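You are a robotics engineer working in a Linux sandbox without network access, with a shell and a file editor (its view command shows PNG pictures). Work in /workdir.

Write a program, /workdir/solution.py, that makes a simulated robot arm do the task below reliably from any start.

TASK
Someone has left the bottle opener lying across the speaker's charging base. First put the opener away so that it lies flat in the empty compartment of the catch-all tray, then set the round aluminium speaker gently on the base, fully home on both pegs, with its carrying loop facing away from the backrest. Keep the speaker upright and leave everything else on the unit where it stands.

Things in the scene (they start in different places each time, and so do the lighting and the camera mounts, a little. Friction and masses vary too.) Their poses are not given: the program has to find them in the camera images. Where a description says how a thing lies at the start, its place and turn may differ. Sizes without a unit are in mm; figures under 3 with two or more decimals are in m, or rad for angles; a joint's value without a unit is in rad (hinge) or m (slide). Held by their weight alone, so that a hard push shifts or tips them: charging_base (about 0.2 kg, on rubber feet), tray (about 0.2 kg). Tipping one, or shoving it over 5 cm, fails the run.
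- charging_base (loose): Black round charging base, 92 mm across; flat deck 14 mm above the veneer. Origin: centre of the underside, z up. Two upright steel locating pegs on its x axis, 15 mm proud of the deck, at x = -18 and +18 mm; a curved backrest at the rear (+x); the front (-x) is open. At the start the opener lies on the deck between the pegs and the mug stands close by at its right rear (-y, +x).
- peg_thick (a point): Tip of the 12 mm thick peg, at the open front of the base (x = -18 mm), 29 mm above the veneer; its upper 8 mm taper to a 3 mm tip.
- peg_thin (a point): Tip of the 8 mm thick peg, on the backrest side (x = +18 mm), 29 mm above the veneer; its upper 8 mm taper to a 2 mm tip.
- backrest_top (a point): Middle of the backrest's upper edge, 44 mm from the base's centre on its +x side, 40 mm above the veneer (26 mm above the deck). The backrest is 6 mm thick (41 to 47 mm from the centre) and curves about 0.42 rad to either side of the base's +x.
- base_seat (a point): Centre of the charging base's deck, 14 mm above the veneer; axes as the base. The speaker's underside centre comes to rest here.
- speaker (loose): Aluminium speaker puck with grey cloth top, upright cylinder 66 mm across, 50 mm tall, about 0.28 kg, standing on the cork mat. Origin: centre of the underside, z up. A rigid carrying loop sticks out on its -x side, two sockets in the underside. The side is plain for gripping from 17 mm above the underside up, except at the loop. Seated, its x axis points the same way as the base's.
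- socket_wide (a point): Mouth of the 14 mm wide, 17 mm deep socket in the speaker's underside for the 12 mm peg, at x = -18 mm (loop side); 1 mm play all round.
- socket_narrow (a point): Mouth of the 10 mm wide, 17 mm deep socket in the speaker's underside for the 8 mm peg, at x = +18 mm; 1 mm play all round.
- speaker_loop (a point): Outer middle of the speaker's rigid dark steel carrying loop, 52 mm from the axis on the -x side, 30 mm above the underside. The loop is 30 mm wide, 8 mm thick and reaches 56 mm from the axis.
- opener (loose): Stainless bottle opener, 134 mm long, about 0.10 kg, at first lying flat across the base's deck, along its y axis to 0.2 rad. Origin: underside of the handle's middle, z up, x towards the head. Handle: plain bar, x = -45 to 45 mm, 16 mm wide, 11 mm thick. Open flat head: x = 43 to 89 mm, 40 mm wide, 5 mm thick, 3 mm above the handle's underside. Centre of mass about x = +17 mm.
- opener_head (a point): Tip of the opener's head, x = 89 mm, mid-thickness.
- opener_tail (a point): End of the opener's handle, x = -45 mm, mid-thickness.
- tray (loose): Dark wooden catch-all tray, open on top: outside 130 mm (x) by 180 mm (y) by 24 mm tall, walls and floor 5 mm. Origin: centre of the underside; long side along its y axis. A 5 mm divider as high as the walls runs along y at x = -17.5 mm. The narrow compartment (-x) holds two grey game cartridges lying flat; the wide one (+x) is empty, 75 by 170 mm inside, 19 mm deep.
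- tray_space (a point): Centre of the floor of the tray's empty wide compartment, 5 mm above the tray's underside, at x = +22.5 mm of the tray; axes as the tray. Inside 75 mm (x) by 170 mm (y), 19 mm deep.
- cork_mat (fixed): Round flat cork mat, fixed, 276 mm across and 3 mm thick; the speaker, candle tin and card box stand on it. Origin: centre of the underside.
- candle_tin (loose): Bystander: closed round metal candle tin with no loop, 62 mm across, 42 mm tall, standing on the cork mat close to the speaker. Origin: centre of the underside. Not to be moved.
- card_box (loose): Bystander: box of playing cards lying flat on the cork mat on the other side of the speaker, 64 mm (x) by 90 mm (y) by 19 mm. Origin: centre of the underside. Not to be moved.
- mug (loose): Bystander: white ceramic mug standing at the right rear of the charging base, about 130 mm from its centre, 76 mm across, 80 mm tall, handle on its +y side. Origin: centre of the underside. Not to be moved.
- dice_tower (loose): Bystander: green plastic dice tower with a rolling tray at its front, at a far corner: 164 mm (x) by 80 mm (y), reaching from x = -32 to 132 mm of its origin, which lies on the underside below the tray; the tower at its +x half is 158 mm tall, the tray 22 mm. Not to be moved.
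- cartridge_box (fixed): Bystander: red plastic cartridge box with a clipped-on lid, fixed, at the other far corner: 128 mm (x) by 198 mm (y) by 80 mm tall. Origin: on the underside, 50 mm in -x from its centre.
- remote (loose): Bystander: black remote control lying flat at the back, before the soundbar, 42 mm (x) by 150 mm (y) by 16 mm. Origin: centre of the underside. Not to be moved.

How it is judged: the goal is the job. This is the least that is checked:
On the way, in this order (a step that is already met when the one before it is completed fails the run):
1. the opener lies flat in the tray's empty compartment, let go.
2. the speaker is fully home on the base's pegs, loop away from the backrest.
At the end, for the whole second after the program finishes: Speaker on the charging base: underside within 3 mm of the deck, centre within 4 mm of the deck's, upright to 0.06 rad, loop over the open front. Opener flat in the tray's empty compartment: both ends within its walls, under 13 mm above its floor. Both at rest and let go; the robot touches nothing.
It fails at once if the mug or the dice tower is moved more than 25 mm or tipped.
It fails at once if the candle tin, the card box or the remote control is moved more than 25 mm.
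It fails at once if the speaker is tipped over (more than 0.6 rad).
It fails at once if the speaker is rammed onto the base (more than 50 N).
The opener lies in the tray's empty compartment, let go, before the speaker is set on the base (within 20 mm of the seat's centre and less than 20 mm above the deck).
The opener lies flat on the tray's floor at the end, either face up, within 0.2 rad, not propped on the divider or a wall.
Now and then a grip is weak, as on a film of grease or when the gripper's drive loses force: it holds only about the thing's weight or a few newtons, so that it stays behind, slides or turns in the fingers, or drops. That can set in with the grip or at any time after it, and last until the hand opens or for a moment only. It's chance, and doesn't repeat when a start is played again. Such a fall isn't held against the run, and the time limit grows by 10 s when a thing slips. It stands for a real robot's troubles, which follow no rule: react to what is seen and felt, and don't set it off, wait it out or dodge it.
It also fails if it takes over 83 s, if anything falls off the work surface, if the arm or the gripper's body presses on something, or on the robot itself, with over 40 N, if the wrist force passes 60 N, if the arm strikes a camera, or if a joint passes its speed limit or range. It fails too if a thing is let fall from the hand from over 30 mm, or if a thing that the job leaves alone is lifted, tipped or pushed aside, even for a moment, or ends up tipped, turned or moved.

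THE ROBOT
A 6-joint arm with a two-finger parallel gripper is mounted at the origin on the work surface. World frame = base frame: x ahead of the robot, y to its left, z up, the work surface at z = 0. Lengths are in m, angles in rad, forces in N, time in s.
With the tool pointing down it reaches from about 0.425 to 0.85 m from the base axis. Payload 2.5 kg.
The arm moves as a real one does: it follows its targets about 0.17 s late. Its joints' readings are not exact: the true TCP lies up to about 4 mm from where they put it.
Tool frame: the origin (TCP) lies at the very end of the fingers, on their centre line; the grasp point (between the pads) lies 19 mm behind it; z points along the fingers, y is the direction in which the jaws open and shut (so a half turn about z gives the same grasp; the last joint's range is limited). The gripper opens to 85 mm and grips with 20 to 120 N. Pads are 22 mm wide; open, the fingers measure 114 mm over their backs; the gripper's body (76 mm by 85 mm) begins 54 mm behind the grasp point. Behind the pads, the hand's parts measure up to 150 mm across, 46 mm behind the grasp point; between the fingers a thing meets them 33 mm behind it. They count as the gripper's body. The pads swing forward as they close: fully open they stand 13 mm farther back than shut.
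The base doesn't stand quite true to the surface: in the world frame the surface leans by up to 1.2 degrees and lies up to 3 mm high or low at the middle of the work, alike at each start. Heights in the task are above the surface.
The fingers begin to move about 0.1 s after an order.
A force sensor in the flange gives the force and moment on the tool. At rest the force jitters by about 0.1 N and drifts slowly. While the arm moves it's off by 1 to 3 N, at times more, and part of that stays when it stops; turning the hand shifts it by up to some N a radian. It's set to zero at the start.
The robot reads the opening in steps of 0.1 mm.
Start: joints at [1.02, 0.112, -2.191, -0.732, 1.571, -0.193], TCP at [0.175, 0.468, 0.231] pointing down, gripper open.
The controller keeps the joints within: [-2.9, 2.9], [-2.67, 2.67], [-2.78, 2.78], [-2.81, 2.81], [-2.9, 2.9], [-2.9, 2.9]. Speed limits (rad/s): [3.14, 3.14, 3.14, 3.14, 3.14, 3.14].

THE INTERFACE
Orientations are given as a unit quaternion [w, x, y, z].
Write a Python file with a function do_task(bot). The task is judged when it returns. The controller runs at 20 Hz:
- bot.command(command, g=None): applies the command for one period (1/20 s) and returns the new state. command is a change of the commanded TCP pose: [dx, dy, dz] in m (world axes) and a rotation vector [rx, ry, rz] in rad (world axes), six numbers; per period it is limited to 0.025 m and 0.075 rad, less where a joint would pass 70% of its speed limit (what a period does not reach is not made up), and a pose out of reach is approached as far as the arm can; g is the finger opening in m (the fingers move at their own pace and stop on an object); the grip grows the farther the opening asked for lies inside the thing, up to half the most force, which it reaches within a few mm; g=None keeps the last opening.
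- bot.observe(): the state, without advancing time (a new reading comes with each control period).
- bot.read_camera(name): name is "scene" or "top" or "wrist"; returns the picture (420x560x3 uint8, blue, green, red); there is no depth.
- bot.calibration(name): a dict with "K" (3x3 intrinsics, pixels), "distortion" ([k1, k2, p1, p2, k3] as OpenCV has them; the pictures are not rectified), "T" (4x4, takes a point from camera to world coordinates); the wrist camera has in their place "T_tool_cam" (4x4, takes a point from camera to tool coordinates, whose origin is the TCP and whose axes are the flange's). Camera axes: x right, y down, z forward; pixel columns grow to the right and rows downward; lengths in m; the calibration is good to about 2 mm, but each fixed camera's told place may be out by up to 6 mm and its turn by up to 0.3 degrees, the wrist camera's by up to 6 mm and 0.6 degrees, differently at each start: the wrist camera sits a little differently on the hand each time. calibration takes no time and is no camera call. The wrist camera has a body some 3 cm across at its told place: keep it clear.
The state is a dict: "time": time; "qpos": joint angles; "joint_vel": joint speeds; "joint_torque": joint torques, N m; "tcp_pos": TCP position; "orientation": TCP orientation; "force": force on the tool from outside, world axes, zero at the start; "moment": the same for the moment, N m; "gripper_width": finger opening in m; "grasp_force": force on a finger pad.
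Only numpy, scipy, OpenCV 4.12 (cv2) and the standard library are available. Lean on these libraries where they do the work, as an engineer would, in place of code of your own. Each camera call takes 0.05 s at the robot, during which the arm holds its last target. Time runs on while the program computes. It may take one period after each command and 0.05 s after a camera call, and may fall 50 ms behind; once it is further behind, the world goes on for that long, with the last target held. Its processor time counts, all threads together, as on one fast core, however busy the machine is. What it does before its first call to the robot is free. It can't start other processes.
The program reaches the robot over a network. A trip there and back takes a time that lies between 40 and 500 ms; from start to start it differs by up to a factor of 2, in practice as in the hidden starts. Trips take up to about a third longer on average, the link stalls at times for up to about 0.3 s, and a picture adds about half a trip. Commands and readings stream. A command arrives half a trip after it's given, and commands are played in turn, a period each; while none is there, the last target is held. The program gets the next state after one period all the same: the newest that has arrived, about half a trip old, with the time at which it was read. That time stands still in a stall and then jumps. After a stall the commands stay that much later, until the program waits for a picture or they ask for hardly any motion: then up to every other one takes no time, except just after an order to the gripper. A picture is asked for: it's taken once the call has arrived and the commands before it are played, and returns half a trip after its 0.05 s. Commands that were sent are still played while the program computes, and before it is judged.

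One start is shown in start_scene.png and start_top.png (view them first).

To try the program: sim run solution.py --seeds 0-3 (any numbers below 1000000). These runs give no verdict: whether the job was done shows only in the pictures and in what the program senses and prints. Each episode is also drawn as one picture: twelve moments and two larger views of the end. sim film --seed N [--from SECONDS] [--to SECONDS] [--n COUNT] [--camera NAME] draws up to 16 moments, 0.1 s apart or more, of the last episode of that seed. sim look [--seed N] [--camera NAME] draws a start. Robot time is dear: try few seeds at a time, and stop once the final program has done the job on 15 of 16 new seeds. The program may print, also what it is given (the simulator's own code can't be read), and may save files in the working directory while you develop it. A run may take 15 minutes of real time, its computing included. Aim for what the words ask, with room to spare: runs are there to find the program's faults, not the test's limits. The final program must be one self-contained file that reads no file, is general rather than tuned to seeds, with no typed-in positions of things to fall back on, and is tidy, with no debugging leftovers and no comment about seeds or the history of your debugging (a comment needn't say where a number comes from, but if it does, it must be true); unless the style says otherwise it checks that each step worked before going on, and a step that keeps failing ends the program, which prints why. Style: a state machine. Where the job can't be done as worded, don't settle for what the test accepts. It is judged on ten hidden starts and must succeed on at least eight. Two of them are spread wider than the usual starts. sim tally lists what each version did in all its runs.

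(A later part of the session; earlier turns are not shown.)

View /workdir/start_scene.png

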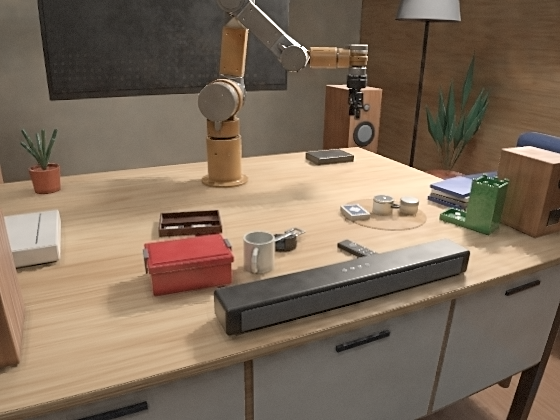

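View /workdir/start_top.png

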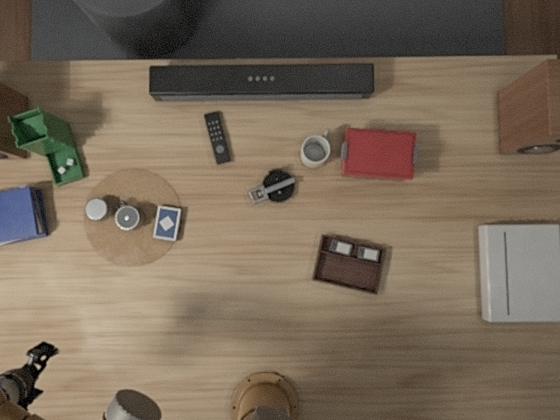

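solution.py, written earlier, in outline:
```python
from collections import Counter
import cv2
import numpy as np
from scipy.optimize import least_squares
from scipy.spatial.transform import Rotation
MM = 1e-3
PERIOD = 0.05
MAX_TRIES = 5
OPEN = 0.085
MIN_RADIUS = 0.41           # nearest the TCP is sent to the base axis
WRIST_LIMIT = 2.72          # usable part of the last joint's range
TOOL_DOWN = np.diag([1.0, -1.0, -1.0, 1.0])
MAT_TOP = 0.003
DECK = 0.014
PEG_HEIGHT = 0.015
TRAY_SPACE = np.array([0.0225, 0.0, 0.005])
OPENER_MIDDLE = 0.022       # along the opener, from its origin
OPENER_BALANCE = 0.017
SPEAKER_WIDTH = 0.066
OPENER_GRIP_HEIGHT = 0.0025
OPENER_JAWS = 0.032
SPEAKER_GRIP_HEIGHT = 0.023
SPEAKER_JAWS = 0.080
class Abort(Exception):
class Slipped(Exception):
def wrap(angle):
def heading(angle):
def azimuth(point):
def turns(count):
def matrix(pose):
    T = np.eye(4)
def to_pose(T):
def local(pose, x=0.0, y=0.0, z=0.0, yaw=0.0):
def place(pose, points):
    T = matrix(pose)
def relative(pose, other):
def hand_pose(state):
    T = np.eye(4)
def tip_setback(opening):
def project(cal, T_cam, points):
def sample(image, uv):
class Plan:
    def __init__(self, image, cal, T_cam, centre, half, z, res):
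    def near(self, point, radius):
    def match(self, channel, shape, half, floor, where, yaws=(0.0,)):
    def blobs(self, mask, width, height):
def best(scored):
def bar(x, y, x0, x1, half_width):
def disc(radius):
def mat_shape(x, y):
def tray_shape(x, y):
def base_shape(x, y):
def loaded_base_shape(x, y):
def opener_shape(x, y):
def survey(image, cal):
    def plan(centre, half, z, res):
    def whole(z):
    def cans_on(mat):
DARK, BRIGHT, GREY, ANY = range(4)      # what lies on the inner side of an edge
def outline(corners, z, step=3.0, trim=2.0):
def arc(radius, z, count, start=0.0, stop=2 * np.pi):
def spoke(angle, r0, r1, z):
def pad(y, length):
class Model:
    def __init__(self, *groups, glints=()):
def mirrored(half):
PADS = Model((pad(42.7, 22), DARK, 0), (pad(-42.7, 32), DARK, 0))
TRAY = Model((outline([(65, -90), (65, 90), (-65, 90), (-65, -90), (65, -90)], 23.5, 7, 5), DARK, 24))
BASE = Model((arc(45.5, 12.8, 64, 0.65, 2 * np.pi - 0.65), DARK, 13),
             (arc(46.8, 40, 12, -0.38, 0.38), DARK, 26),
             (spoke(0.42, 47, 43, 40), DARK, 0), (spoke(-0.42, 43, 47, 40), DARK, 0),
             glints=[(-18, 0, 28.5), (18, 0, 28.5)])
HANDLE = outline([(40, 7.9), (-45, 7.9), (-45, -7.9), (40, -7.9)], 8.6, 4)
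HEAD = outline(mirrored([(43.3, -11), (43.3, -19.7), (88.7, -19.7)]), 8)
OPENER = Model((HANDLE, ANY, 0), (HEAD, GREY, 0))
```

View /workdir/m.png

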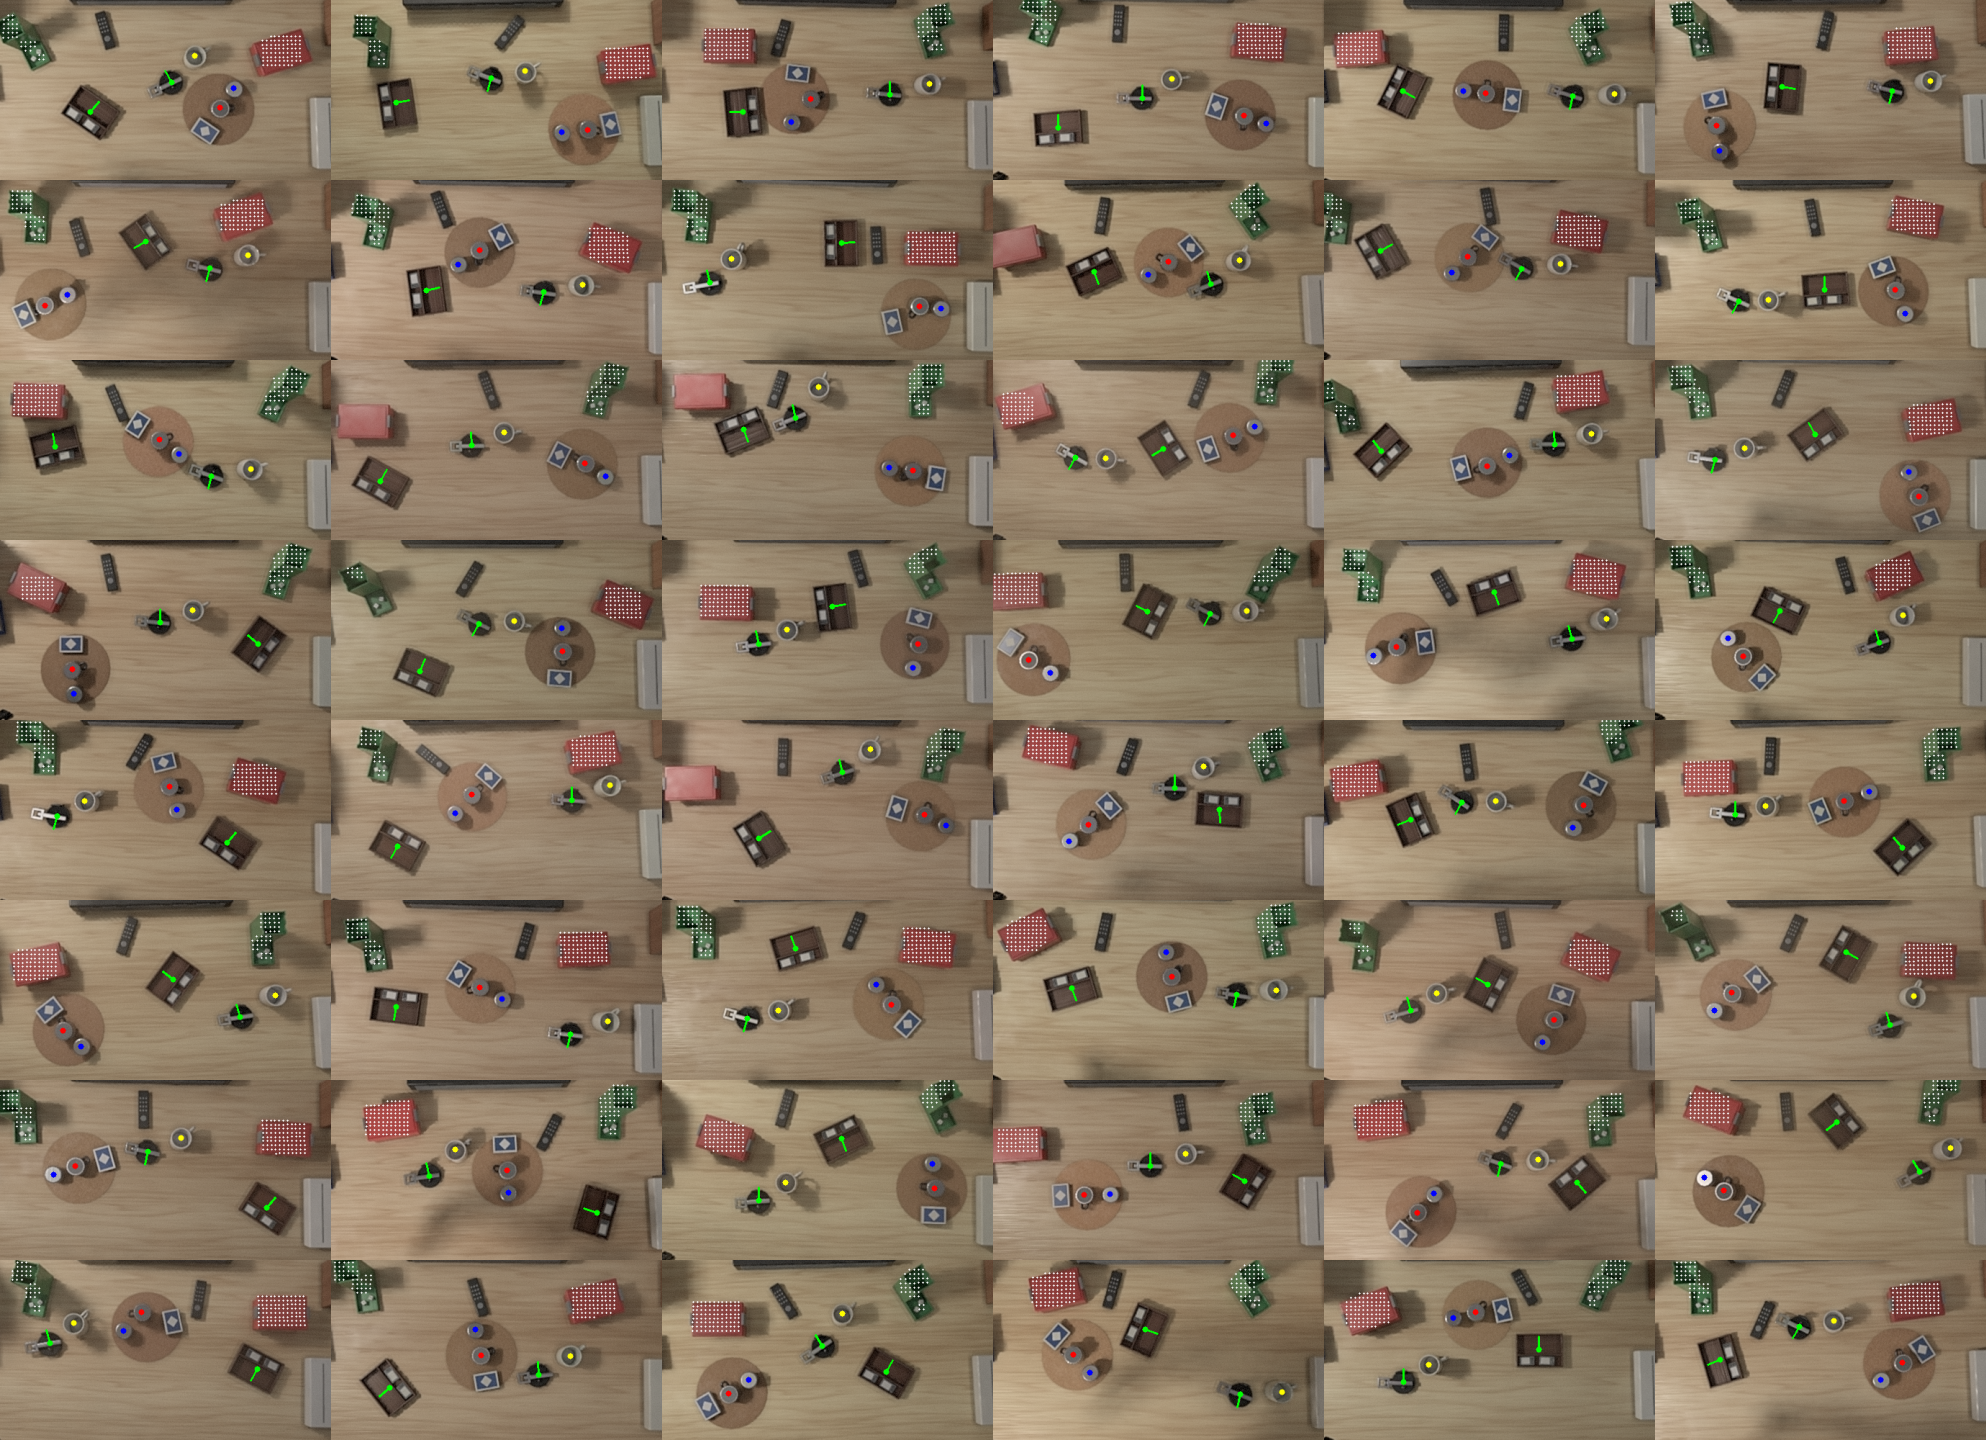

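```bash
cd /workdir; cat > show.py <<'E'
from solution import *
import solution as S,pickle,sys,glob,os
np.set_printoptions(precision=1,suppress=True,linewidth=170)
def load(k):
    return pickle.load(open(k if k.endswith('pkl') else sorted(glob.glob('d/r*.pkl'),key=os.path.getmtime)[int(k)],'rb'))
def draw(cam,model,pose,held,v,label,size=480):
    T=np.linalg.inv(matrix(pose))@(np.eye(4) if held else matrix(v.hand))@cam.mount()
    Z=3; im=cv2.resize(v.image,None,fx=Z,fy=Z,interpolation=cv2.INTER_CUBIC); im=(255*(im/255.)**0.7).astype(np.uint8)
    uv=project(cam.cal,T,np.vstack([model.points,model.glints])); e=cam.edges(v,model,T,2)
    for u in uv: cv2.circle(im,((u+.5)*Z-.5).round().astype(int),2,(0,0,255),-1)
    for u in e[1]: cv2.circle(im,((u+.5)*Z-.5).round().astype(int),2,(0,255,0),-1)
    c=((uv.max(0)+uv.min(0))/2*Z).clip(1,[1679,1259]); h=min(900,max(90*Z,(uv.max(0)-uv.min(0)).max()*Z*.6))
    im=cv2.resize(cv2.getRectSubPix(im,(int(2*h),int(2*h)),tuple(c)),(size,size),interpolation=cv2.INTER_AREA)
    cv2.putText(im,label,(4,16),0,0.55,(255,0,0),2); return im
def sheet(ims,name='m.png',w=4):
    ims=ims+[ims[0]*0]*(-len(ims)%w); cv2.imwrite(name,np.vstack([np.hstack(ims[i:i+w]) for i in range(0,len(ims),w)]))
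def trace(R,tag,t0=0,t1=999,step=1):
    for tg,tgt,g,s in R['log'][::step]:
        if tag in tg and t0<s['time']<t1: print('%.2f'%s['time'],tg[:12],tgt[:3]*1e3,(s['tcp_pos']-tgt[:3])*1e3,'F',s['force'],'w %.1f gf %.0f'%(s['gripper_width']*1e3,s['grasp_force']),g)
if __name__=='__main__':
    R=load(sys.argv[1])
    if len(sys.argv)>2: trace(R,sys.argv[2],*map(float,sys.argv[3:5]),*map(int,sys.argv[5:]))
    else:
        cam=WristCamera(R['cal']['wrist']); ims=[]
        for tag,name,guess,spread,pose,held,sup,views,e0,e1 in R['fits']:
            if name=='PADS': continue
            cam.errors=e1
            for im,h in views: ims.append(draw(cam,getattr(S,name),pose,held,View(im,h),f'{tag} {sup:.2f}'))
        sheet(ims[:16]); 
        if len(ims)>16: sheet(ims[16:32],'m2.png')
E
python3 show.py -1; python3 show.py -1 opener 7.5 15.5
```

View /workdir/m.png

```text
7.53 grasp_opener [535.5 -50.9  85.9] [ 2.8 -1.6 14.5] F [-7.2 -0.6 -0. ] w 32.0 gf 0 0.032
7.58 grasp_opener [535.5 -50.9  77.7] [ 2.3 -1.1 22.5] F [-7.3 -1.  -0.5] w 32.0 gf 0 0.032
7.65 grasp_opener [535.5 -50.9  70.6] [ 2.9 -1.  27.9] F [-7.3 -1.6  1.2] w 32.0 gf 0 0.032
7.69 grasp_opener [535.5 -50.9  66. ] [ 2.8 -0.9 28.9] F [-7.6 -1.1  1.1] w 32.0 gf 0 0.032
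7.75 grasp_opener [535.5 -50.9  64.1] [ 2.  -0.8 23.3] F [-7.9 -1.6  0.2] w 32.0 gf 0 0.032
7.80 grasp_opener [535.5 -50.9  63.6] [ 1.3 -0.6 17. ] F [-7.7 -1.3 -0.3] w 32.0 gf 0 None
7.84 grasp_opener [535.5 -51.   60.8] [ 0.8 -0.4 14.7] F [-7.5 -1.2 -0.3] w 32.0 gf 0 None
7.90 grasp_opener [535.3 -51.2  55.1] [ 0.4 -0.1 14.9] F [-7.7 -0.7 -0.7] w 32.0 gf 0 None
7.95 grasp_opener [535.2 -51.3  49.5] [ 0.7  0.1 17.7] F [-8.5 -1.3 -0.2] w 32.0 gf 0 None
8.00 grasp_opener [535.  -51.5  43.8] [ 1.4  0.1 21.1] F [-8.1 -1.4  0.9] w 32.0 gf 0 None
8.04 grasp_opener [534.9 -51.7  38.1] [ 1.7  0.2 23.8] F [-7.1 -0.8  0.5] w 32.0 gf 0 None
8.10 grasp_opener [534.7 -51.8  32.5] [ 1.2  0.5 23.8] F [-7.3 -1.   0.3] w 32.0 gf 0 None
8.15 grasp_opener [534.7 -51.9  29.6] [ 0.6  0.8 21.1] F [-8.4 -1.9 -0.1] w 32.0 gf 0 None
8.18 grasp_opener [534.7 -51.9  29.6] [ 0.4  0.9 17.4] F [-7.8 -1.4  0.1] w 32.0 gf 0 None
8.24 grasp_opener [534.7 -51.9  29.6] [ 0.1  0.9 11.1] F [-7.9 -1.8 -0. ] w 32.0 gf 0 None
8.29 grasp_opener [534.7 -51.9  29.6] [-0.4  1.   6.4] F [-7.7 -1.8 -0.6] w 32.0 gf 0 None
8.34 grasp_opener [534.7 -51.9  29.6] [-0.8  1.1  3.2] F [-8.2 -2.   0. ] w 32.0 gf 0 None
8.40 grasp_opener [534.7 -51.9  29.6] [-0.5  1.   1.7] F [-8.4 -1.3 -0.3] w 32.0 gf 0 None
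8.44 grasp_opener [534.7 -51.9  29.6] [-0.1  0.9  1.3] F [-8.3 -1.4 -0.1] w 32.0 gf 0 None
8.49 grasp_opener [534.7 -51.9  29.6] [0.2 0.7 1.2] F [-7.5 -1.5 -0.1] w 32.0 gf 0 None
8.54 grasp_opener [534.7 -51.9  29.6] [0.4 0.5 1.1] F [-7.5 -1.1 -0.1] w 32.0 gf 0 None
8.58 grasp_opener [534.7 -51.9  29.6] [0.4 0.4 1. ] F [-7.7 -1.  -0.3] w 32.0 gf 0 None
8.65 grasp_opener [534.7 -51.9  29.6] [0.4 0.3 0.8] F [-7.8 -1.6 -0.3] w 32.0 gf 0 None
8.70 grasp_opener [534.7 -51.9  29.6] [0.4 0.3 0.8] F [-7.8 -1.3 -0.1] w 32.0 gf 0 None
8.74 grasp_opener [534.6 -51.9  29.1] [0.3 0.2 1.2] F [-7.8 -1.4 -0.1] w 32.0 gf 0 None
8.78 grasp_opener [534.6 -52.   28. ] [0.4 0.2 2.2] F [-7.3 -1.4 -0.3] w 32.0 gf 0 None
8.85 grasp_opener [534.6 -52.   27. ] [0.3 0.2 3.1] F [-7.7 -1.1 -0.2] w 32.0 gf 0 None
8.90 grasp_opener [534.6 -52.   25.9] [0.4 0.2 3.9] F [-7.9 -1.4 -0.3] w 32.0 gf 0 None
8.95 grasp_opener [534.5 -52.   24.8] [0.5 0.2 4.4] F [-8.6 -1.8  0.1] w 32.0 gf 0 None
8.98 grasp_opener [534.5 -52.1  23.8] [0.4 0.2 4.9] F [-8.2 -2.   0.5] w 32.0 gf 0 None
9.05 grasp_opener [534.5 -52.1  22.7] [0.3 0.2 4.6] F [-8.6 -2.1 -0.5] w 32.0 gf 0 None
9.09 grasp_opener [534.5 -52.1  21.6] [0.3 0.3 4.8] F [-8.6 -1.7  0. ] w 32.0 gf 0 None
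9.14 grasp_opener [534.4 -52.2  20.6] [0.2 0.2 4.8] F [-7.7 -1.4  0. ] w 32.0 gf 0 None
9.19 grasp_opener [534.4 -52.2  19.5] [0.2 0.2 4.8] F [-7.7 -2.2  0.4] w 32.0 gf 0 None
9.24 grasp_opener [534.4 -52.2  18.4] [0.2 0.2 4.8] F [-8.1 -1.4  0.3] w 32.0 gf 0 None
9.30 grasp_opener [534.3 -52.3  17.4] [0.2 0.3 4.7] F [-7.6 -1.6  0.2] w 32.0 gf 0 None
9.35 grasp_opener [534.3 -52.3  16.3] [0.2 0.2 4.7] F [-6.8 -1.3 -0.3] w 32.0 gf 0 None
9.40 grasp_opener [534.3 -52.3  15.2] [0.2 0.2 4.7] F [-7.9 -1.5 -0.3] w 32.0 gf 0 None
9.45 grasp_opener [534.3 -52.4  14.2] [0.2 0.2 4.7] F [-8.1 -1.5 -0.2] w 32.0 gf 0 None
9.45 grasp_opener [534.3 -52.4  13.6] [0.2 0.2 5.2] F [-8.1 -1.5 -0.2] w 32.0 gf 0 None
9.53 grasp_opener [534.3 -52.4  13.6] [0.1 0.2 3.5] F [-7.1 -1.8 -0.5] w 32.0 gf 0 None
9.60 grasp_opener [534.3 -52.4  13.6] [0.1 0.1 2.1] F [-7.8 -2.   0.3] w 32.0 gf 0 None
9.64 grasp_opener [534.3 -52.4  13.6] [0.  0.1 1.4] F [-7.6 -2.3 -0.1] w 32.0 gf 0 None
9.70 grasp_opener [534.3 -52.4  13.6] [-0.1  0.1  0.7] F [-7.9 -2.4 -0.2] w 32.0 gf 0 None
9.74 grasp_opener [534.3 -52.4  13.6] [-0.   0.1  0.5] F [-8.1 -2.2 -0.1] w 32.0 gf 0 None
9.78 grasp_opener [534.3 -52.4  13.6] [0.1 0.1 0.4] F [-8.  -2.5 -0.1] w 32.0 gf 0 None
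9.83 grasp_opener [534.3 -52.4  13.6] [0.1 0.1 0.4] F [-8.  -2.3  0.5] w 32.0 gf 0 0.0010000000000000009
9.90 grasp_opener [534.3 -52.4  13.6] [0.1 0.1 0.4] F [-8.3 -2.1  0.6] w 32.0 gf 0 0.0010000000000000009
9.94 grasp_opener [534.3 -52.4  13.6] [0.1 0.1 0.4] F [-8.2 -2.2  0.8] w 32.0 gf 0 0.0010000000000000009
10.00 grasp_opener [534.3 -52.4  13.6] [0.4 0.2 0.5] F [-7.  -1.2  1. ] w 29.6 gf 1 0.0010000000000000009
10.05 grasp_opener [534.3 -52.4  13.6] [0.8 0.1 0.9] F [-7.2 -0.5  1.3] w 22.4 gf 1 0.0010000000000000009
10.08 grasp_opener [534.3 -52.4  13.6] [1.1 0.1 1. ] F [-6.1  0.1  2. ] w 17.5 gf 1 0.0010000000000000009
10.13 grasp_opener [534.3 -52.4  13.6] [1.2 0.1 1.3] F [-8.4  0.   3.9] w 14.1 gf 61 0.0010000000000000009
10.19 grasp_opener [534.3 -52.4  13.6] [1.2 0.  1.3] F [-10.    0.9   7.1] w 14.1 gf 61 None
10.25 grasp_opener [534.3 -52.4  13.6] [1.2 0.  1.3] F [-9.8  0.1  7.1] w 14.1 gf 61 None
10.30 grasp_opener [534.3 -52.4  13.6] [1.2 0.  1.3] F [-9.6  0.1  7.7] w 14.1 gf 62 None
10.33 grasp_opener [534.3 -52.4  13.6] [1.2 0.  1.3] F [-9.7  0.2  7.9] w 14.1 gf 62 None
10.38 stow_opener [534.3 -52.4  13.6] [1.1 0.1 1.2] F [-9.9  0.2  7.8] w 14.1 gf 62 None
10.44 stow_opener [534.3 -52.4  15.4] [ 1.2  0.  -0.5] F [-9.7  0.3  7.8] w 14.1 gf 62 None
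10.49 stow_opener [534.3 -52.4  19. ] [ 1.2  0.  -4.1] F [-9.8  0.2  7.6] w 14.1 gf 62 None
10.54 stow_opener [534.3 -52.4  22.6] [ 1.2  0.1 -7.7] F [-9.3  0.2  7.3] w 14.1 gf 62 None
10.57 stow_opener [534.3 -52.4  26.1] [  1.1   0.  -11.2] F [-6.2 -0.8  1. ] w 14.1 gf 60 None
10.65 stow_opener [534.3 -52.4  29.7] [ -0.4   0.1 -13.9] F [-7.6 -2.  -2.1] w 14.1 gf 60 None
10.70 stow_opener [534.3 -52.4  33.3] [ -0.6   0.2 -14.9] F [-7.5 -1.2 -1.5] w 14.1 gf 60 None
10.74 stow_opener [534.3 -52.4  36.9] [ -0.3   0.1 -15.5] F [-7.7 -1.4 -1.9] w 14.1 gf 60 None
10.79 stow_opener [534.3 -52.4  38.6] [  0.1  -0.  -13.5] F [-8.5 -2.3 -1.6] w 14.1 gf 60 None
10.85 stow_opener [534.3 -52.4  39.8] [  0.3   0.  -10.2] F [-8.2 -1.2 -1.9] w 14.1 gf 60 None
10.90 stow_opener [534.3 -52.4  44. ] [  0.5  -0.1 -10.9] F [-7.2 -1.5 -2. ] w 14.1 gf 60 None
10.95 stow_opener [534.3 -52.4  51.1] [  0.6  -0.1 -15.1] F [-7.  -1.6 -2.1] w 14.1 gf 60 None
11.00 stow_opener [534.3 -52.4  59.5] [  0.2  -0.  -21.3] F [-7.3 -1.3 -3. ] w 14.1 gf 60 None
11.05 stow_opener [534.3 -52.4  66.7] [ -0.6   0.2 -25.7] F [-7.3 -1.5 -2.8] w 14.1 gf 60 None
11.10 stow_opener [534.3 -52.4  70.8] [ -0.9   0.3 -25.2] F [-8.2 -2.4 -3.4] w 14.1 gf 60 None
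11.15 stow_opener [534.3 -52.4  72. ] [ -0.6   0.2 -20. ] F [-8.4 -1.4 -3. ] w 14.1 gf 60 None
11.19 stow_opener [534.2 -51.7  72. ] [  0.   -0.6 -14.2] F [-8.6 -0.9 -1.9] w 14.1 gf 60 None
11.25 stow_opener [534.2 -48.9  72. ] [ 0.9 -3.6 -7.4] F [-8.1 -1.3 -0.6] w 14.1 gf 60 None
11.30 stow_opener [533.9 -42.4  72. ] [  1.3 -10.2  -3.6] F [-8.2 -1.6 -0.6] w 14.1 gf 60 None
11.35 stow_opener [533.4 -31.6  72. ] [  1.6 -20.8  -1.7] F [-8.5 -1.7 -1.4] w 14.1 gf 60 None
11.40 stow_opener [532.3 -17.1  72. ] [  2.1 -33.5  -1.1] F [-7.6 -3.1 -1.8] w 14.1 gf 60 None
11.45 stow_opener [530.6  -0.6  72. ] [  3.3 -45.6  -0.9] F [-7.4 -3.4 -2.5] w 14.1 gf 60 None
11.50 stow_opener [528.3  16.5  72. ] [  5.1 -55.4  -0.7] F [-7.3 -3.2 -2.6] w 14.1 gf 60 None
11.53 stow_opener [525.4  33.4  72. ] [  7.5 -65.7  -0.6] F [-6.9 -3.2 -1.2] w 14.1 gf 60 None
11.60 stow_opener [522.   50.1  72. ] [  9.2 -65.6  -0.9] F [-7.4 -2.3 -1. ] w 14.1 gf 60 None
11.63 stow_opener [518.1  66.6  72. ] [ 11.9 -72.4  -1.1] F [-6.4 -2.4 -0.3] w 14.1 gf 60 None
11.69 stow_opener [513.6  82.9  72. ] [ 14.  -70.7  -1.2] F [-5.8 -2.1 -0.6] w 14.1 gf 60 None
11.75 stow_opener [508.7  99.   72. ] [ 16.  -68.1  -1. ] F [-4.7 -1.5 -1.5] w 14.1 gf 60 None
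11.80 stow_opener [503.2 114.9  72. ] [ 18.3 -67.7  -1. ] F [-4.2 -0.  -1.5] w 14.1 gf 60 None
11.85 stow_opener [497.2 130.5  72. ] [ 20.5 -67.   -1. ] F [-4.2 -0.7 -1.2] w 14.1 gf 60 None
11.89 stow_opener [490.8 145.9  72. ] [ 23.4 -68.9  -0.9] F [-2.7 -0.9 -2.6] w 14.1 gf 60 None
11.94 stow_opener [483.9 161.   72. ] [ 25.5 -67.8  -0.9] F [-1.9 -0.4 -2.1] w 14.1 gf 60 None
12.00 stow_opener [476.5 175.8  72. ] [ 26.8 -64.1  -0.8] F [-1.7 -0.8 -2.5] w 14.1 gf 60 None
12.05 stow_opener [469.  189.7  72. ] [ 28.4 -62.5  -0.9] F [-1.5  0.5 -2.8] w 14.1 gf 60 None
12.09 stow_opener [462.1 201.6  72. ] [ 30.1 -61.5  -0.8] F [-0.1  0.3 -2.2] w 14.1 gf 60 None
12.15 stow_opener [456.7 210.4  72. ] [ 27.6 -52.7  -0.8] F [ 1.3  0.1 -2.2] w 14.1 gf 60 None
12.20 stow_opener [453.5 215.5  72. ] [ 23.8 -43.5  -0.8] F [-0.1  0.3 -0.3] w 14.1 gf 60 None
12.23 stow_opener [452.  217.7  72. ] [ 20.6 -36.9  -0.8] F [-0.1  0.8 -0.9] w 14.1 gf 60 None
12.29 stow_opener [451.7 218.3  72. ] [ 13.6 -24.1  -0.8] F [ 0.6  1.7 -2.3] w 14.1 gf 60 None
12.35 stow_opener [451.7 218.3  72. ] [  7.8 -14.3  -0.8] F [ 0.8  1.5 -1.8] w 14.1 gf 60 None
12.39 stow_opener [451.7 218.3  72. ] [ 4.8 -9.5 -0.8] F [ 0.1  1.  -2.9] w 14.1 gf 60 None
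12.45 stow_opener [451.7 218.3  72. ] [ 2.2 -5.3 -0.7] F [ 0.6  0.3 -1.5] w 14.1 gf 60 None
12.50 stow_opener [451.7 218.3  72. ] [ 1.  -3.4 -0.7] F [ 2.4  0.3 -1.6] w 14.1 gf 60 None
12.53 stow_opener [451.7 218.3  72. ] [ 0.5 -2.5 -0.7] F [ 1.7  0.6 -1.9] w 14.1 gf 60 None
12.57 stow_opener [451.7 218.3  72. ] [ 0.3 -1.8 -0.5] F [ 1.9  0.1 -1.6] w 14.1 gf 60 None
12.64 stow_opener [451.7 218.3  72. ] [ 0.2 -1.2 -0.3] F [ 1.8 -0.3 -1.6] w 14.1 gf 60 None
12.70 stow_opener [451.7 218.3  72. ] [ 0.2 -0.9 -0.1] F [ 2.1 -0.5 -2. ] w 14.1 gf 60 None
12.93 stow_opener [451.7 218.3  72. ] [ 0.1 -0.3  0. ] F [ 2.2 -0.6 -1.7] w 14.1 gf 60 None
13.00 stow_opener [451.7 218.3  69.1] [ 0.1 -0.2  3. ] F [ 2.5 -0.8 -1.7] w 14.1 gf 60 None
13.05 stow_opener [451.8 218.3  63.2] [ 0.1 -0.1  9. ] F [ 2.5 -0.9 -1.8] w 14.1 gf 60 None
13.07 stow_opener [451.8 218.3  57.3] [ 0.2 -0.1 14.9] F [ 2.5 -0.6 -1.7] w 14.1 gf 60 None
13.13 stow_opener [451.8 218.4  51.5] [ 1.3  0.4 20.6] F [ 2.1 -0.6  0.2] w 14.1 gf 60 None
13.20 stow_opener [451.8 218.4  45.6] [ 1.   0.3 21.9] F [ 1.8 -0.9 -0.5] w 14.1 gf 60 None
13.24 stow_opener [451.9 218.4  39.8] [ 0.3  0.1 23.3] F [ 1.  -0.7 -2.1] w 14.1 gf 60 None
13.28 stow_opener [451.9 218.5  33.9] [-0.2 -0.1 24.5] F [ 1.4 -1.3 -2. ] w 14.1 gf 60 None
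13.33 stow_opener [451.9 218.5  28.1] [-0.4 -0.2 24.7] F [ 0.8 -0.2 -1.5] w 14.1 gf 60 None
13.40 stow_opener [452.  218.5  22.2] [-0.3 -0.2 23. ] F [ 0.9 -0.1 -1.5] w 14.1 gf 60 None
13.44 stow_opener [452.  218.5  16.4] [-0.3 -0.2 24.1] F [ 0.9  0.6 -1.4] w 14.1 gf 60 None
13.49 stow_opener [452.  218.6  10.5] [-0.3 -0.2 24.2] F [ 0.9 -0.  -1.6] w 14.1 gf 60 None
13.55 stow_opener [452.  218.6   7.6] [-0.3 -0.2 20.3] F [ 1.7 -0.3 -1.9] w 14.1 gf 60 None
13.60 stow_opener [452.  218.6   7.6] [-0.2 -0.1 14.5] F [ 2.  -0.5 -1.8] w 14.1 gf 60 None
13.65 stow_opener [452.  218.6   7.6] [-0.5 -0.2  9. ] F [ 1.2 -0.7 -2.9] w 14.1 gf 60 None
13.69 stow_opener [452.  218.6   7.6] [-1.  -0.4  5.3] F [ 2.2 -0.  -2.1] w 14.1 gf 60 None
13.74 stow_opener [452.  218.6   7.6] [-1.1 -0.3  2.7] F [ 2.2 -0.5 -2.3] w 14.1 gf 60 None
13.80 stow_opener [452.  218.6   7.6] [-0.6 -0.2  1.5] F [ 2.  -0.6 -1.5] w 14.1 gf 60 None
13.85 stow_opener [452.  218.6   7.6] [-0.1 -0.1  1.2] F [ 1.7 -0.2 -1.1] w 14.1 gf 60 None
13.88 stow_opener [452.  218.6   7.6] [0.1 0.  1.2] F [ 1.5  0.2 -1. ] w 14.1 gf 60 None
13.95 stow_opener [452.  218.6   7.6] [0.3 0.2 1. ] F [ 0.7  0.1 -1.1] w 14.1 gf 60 None
14.00 stow_opener [452.  218.6   7.6] [0.3 0.3 1. ] F [ 1.3  0.3 -1. ] w 14.1 gf 60 None
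14.03 stow_opener [452.  218.6   7.6] [0.3 0.3 0.9] F [ 1.1  0.3 -1.1] w 14.1 gf 60 None
14.09 stow_opener [452.  218.6   7.6] [0.3 0.3 0.8] F [ 1.   0.1 -1.3] w 14.1 gf 60 None
14.15 stow_opener [452.  218.6   7.2] [0.3 0.3 1. ] F [ 1.1  0.4 -1.2] w 14.1 gf 60 None
14.19 stow_opener [452.  218.6   6.6] [0.2 0.3 1.5] F [ 1.3 -0.2 -1.1] w 14.1 gf 60 None
14.23 stow_opener [452.  218.5   5.9] [0.3 0.3 2.1] F [ 1.  -0.1 -1. ] w 14.1 gf 60 None
14.29 stow_opener [452.  218.5   5.2] [0.3 0.3 2.6] F [ 1.2  0.1 -1.2] w 14.1 gf 60 None
14.35 stow_opener [451.9 218.5   4.6] [0.3 0.3 2.8] F [ 1.6 -0.2 -1.3] w 14.1 gf 60 None
14.40 stow_opener [451.9 218.5   3.9] [0.2 0.3 2.9] F [ 1.9 -1.  -1.3] w 14.1 gf 60 None
14.45 stow_opener [451.9 218.5   3.3] [0.2 0.3 2.9] F [ 1.6 -0.8 -1.4] w 14.1 gf 60 None
14.50 stow_opener [451.9 218.4   2.6] [0.2 0.3 3.1] F [ 0.1 -0.7  4.2] w 14.1 gf 61 None
14.54 stow_opener [451.9 218.4   1.9] [0.8 0.5 3.8] F [ 0.5 -1.1  3.4] w 14.1 gf 61 None
14.58 stow_opener [451.9 218.4   5.6] [1.3 0.6 0. ] F [ 0.1 -1.1  6.8] w 14.1 gf 61 0.028
14.65 stow_opener [451.9 218.4   5.6] [ 2.   0.9 -0.1] F [-1.  -1.6 12.5] w 14.1 gf 62 0.028
14.69 stow_opener [451.9 218.4   5.6] [ 2.2  0.9 -0.1] F [-0.1 -0.8 11.3] w 14.1 gf 62 0.028
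14.73 stow_opener [451.9 218.4   5.6] [ 2.1  0.9 -0. ] F [ 1.5 -0.4  8.4] w 14.1 gf 61 0.028
14.80 stow_opener [451.9 218.4   5.6] [ 1.6  0.4 -0.4] F [ 3.5 -2.8  2. ] w 20.0 gf 1 0.028
14.84 stow_opener [451.9 218.4   5.6] [ 1.3  0.5 -0.4] F [ 2.3 -1.2  0. ] w 26.2 gf 0 0.028
14.89 stow_opener [451.9 218.4   5.6] [ 0.5  0.6 -0.6] F [ 1.9 -0.5 -0.4] w 28.0 gf 0 0.028
14.95 stow_opener [451.9 218.4   5.6] [ 0.4  0.3 -0.5] F [ 2.1 -0.8 -0.7] w 28.0 gf 0 None
14.99 stow_opener [451.9 218.4   5.6] [ 0.3  0.4 -0.3] F [ 2.1 -0.4 -0.4] w 28.0 gf 0 None
15.04 stow_opener [451.9 218.4   5.6] [ 0.2  0.4 -0.2] F [ 1.6 -0.5 -0.6] w 28.0 gf 0 None
15.10 stow_opener [451.9 218.4   5.6] [ 0.2  0.3 -0.1] F [ 2.  -0.5 -0.2] w 28.0 gf 0 None
15.14 stow_opener [451.9 218.4   5.6] [0.1 0.4 0. ] F [ 1.2 -0.4 -0.4] w 28.0 gf 0 None
15.19 stow_opener [451.9 218.4   8.6] [ 0.1  0.3 -2.9] F [ 1.7 -0.5 -0.1] w 28.0 gf 0 None
15.25 stow_opener [451.9 218.4  14.6] [ 0.1  0.3 -8.9] F [ 1.7 -0.7 -0. ] w 28.0 gf 0 None
15.29 stow_opener [451.9 218.4  20.6] [ -0.1   0.2 -14.8] F [ 2.  -0.6 -0.6] w 28.0 gf 0 None
15.34 stow_opener [451.9 218.4  26.6] [ -0.6   0.  -19.8] F [ 1.5 -0.8 -2.1] w 28.0 gf 0 None
15.39 stow_opener [451.9 218.4  32.6] [ -0.9   0.  -23.1] F [ 1.8 -0.8 -1.6] w 28.0 gf 0 None
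15.44 check_opener [451.9 218.4  35.6] [ -0.6   0.1 -21.6] F [ 1.5 -0.5 -1.2] w 28.0 gf 0 0.085
15.48 check_opener [452.  218.2  36.1] [ -0.3   0.4 -17.7] F [ 1.  -0.5 -0.2] w 28.0 gf 0 0.085
```

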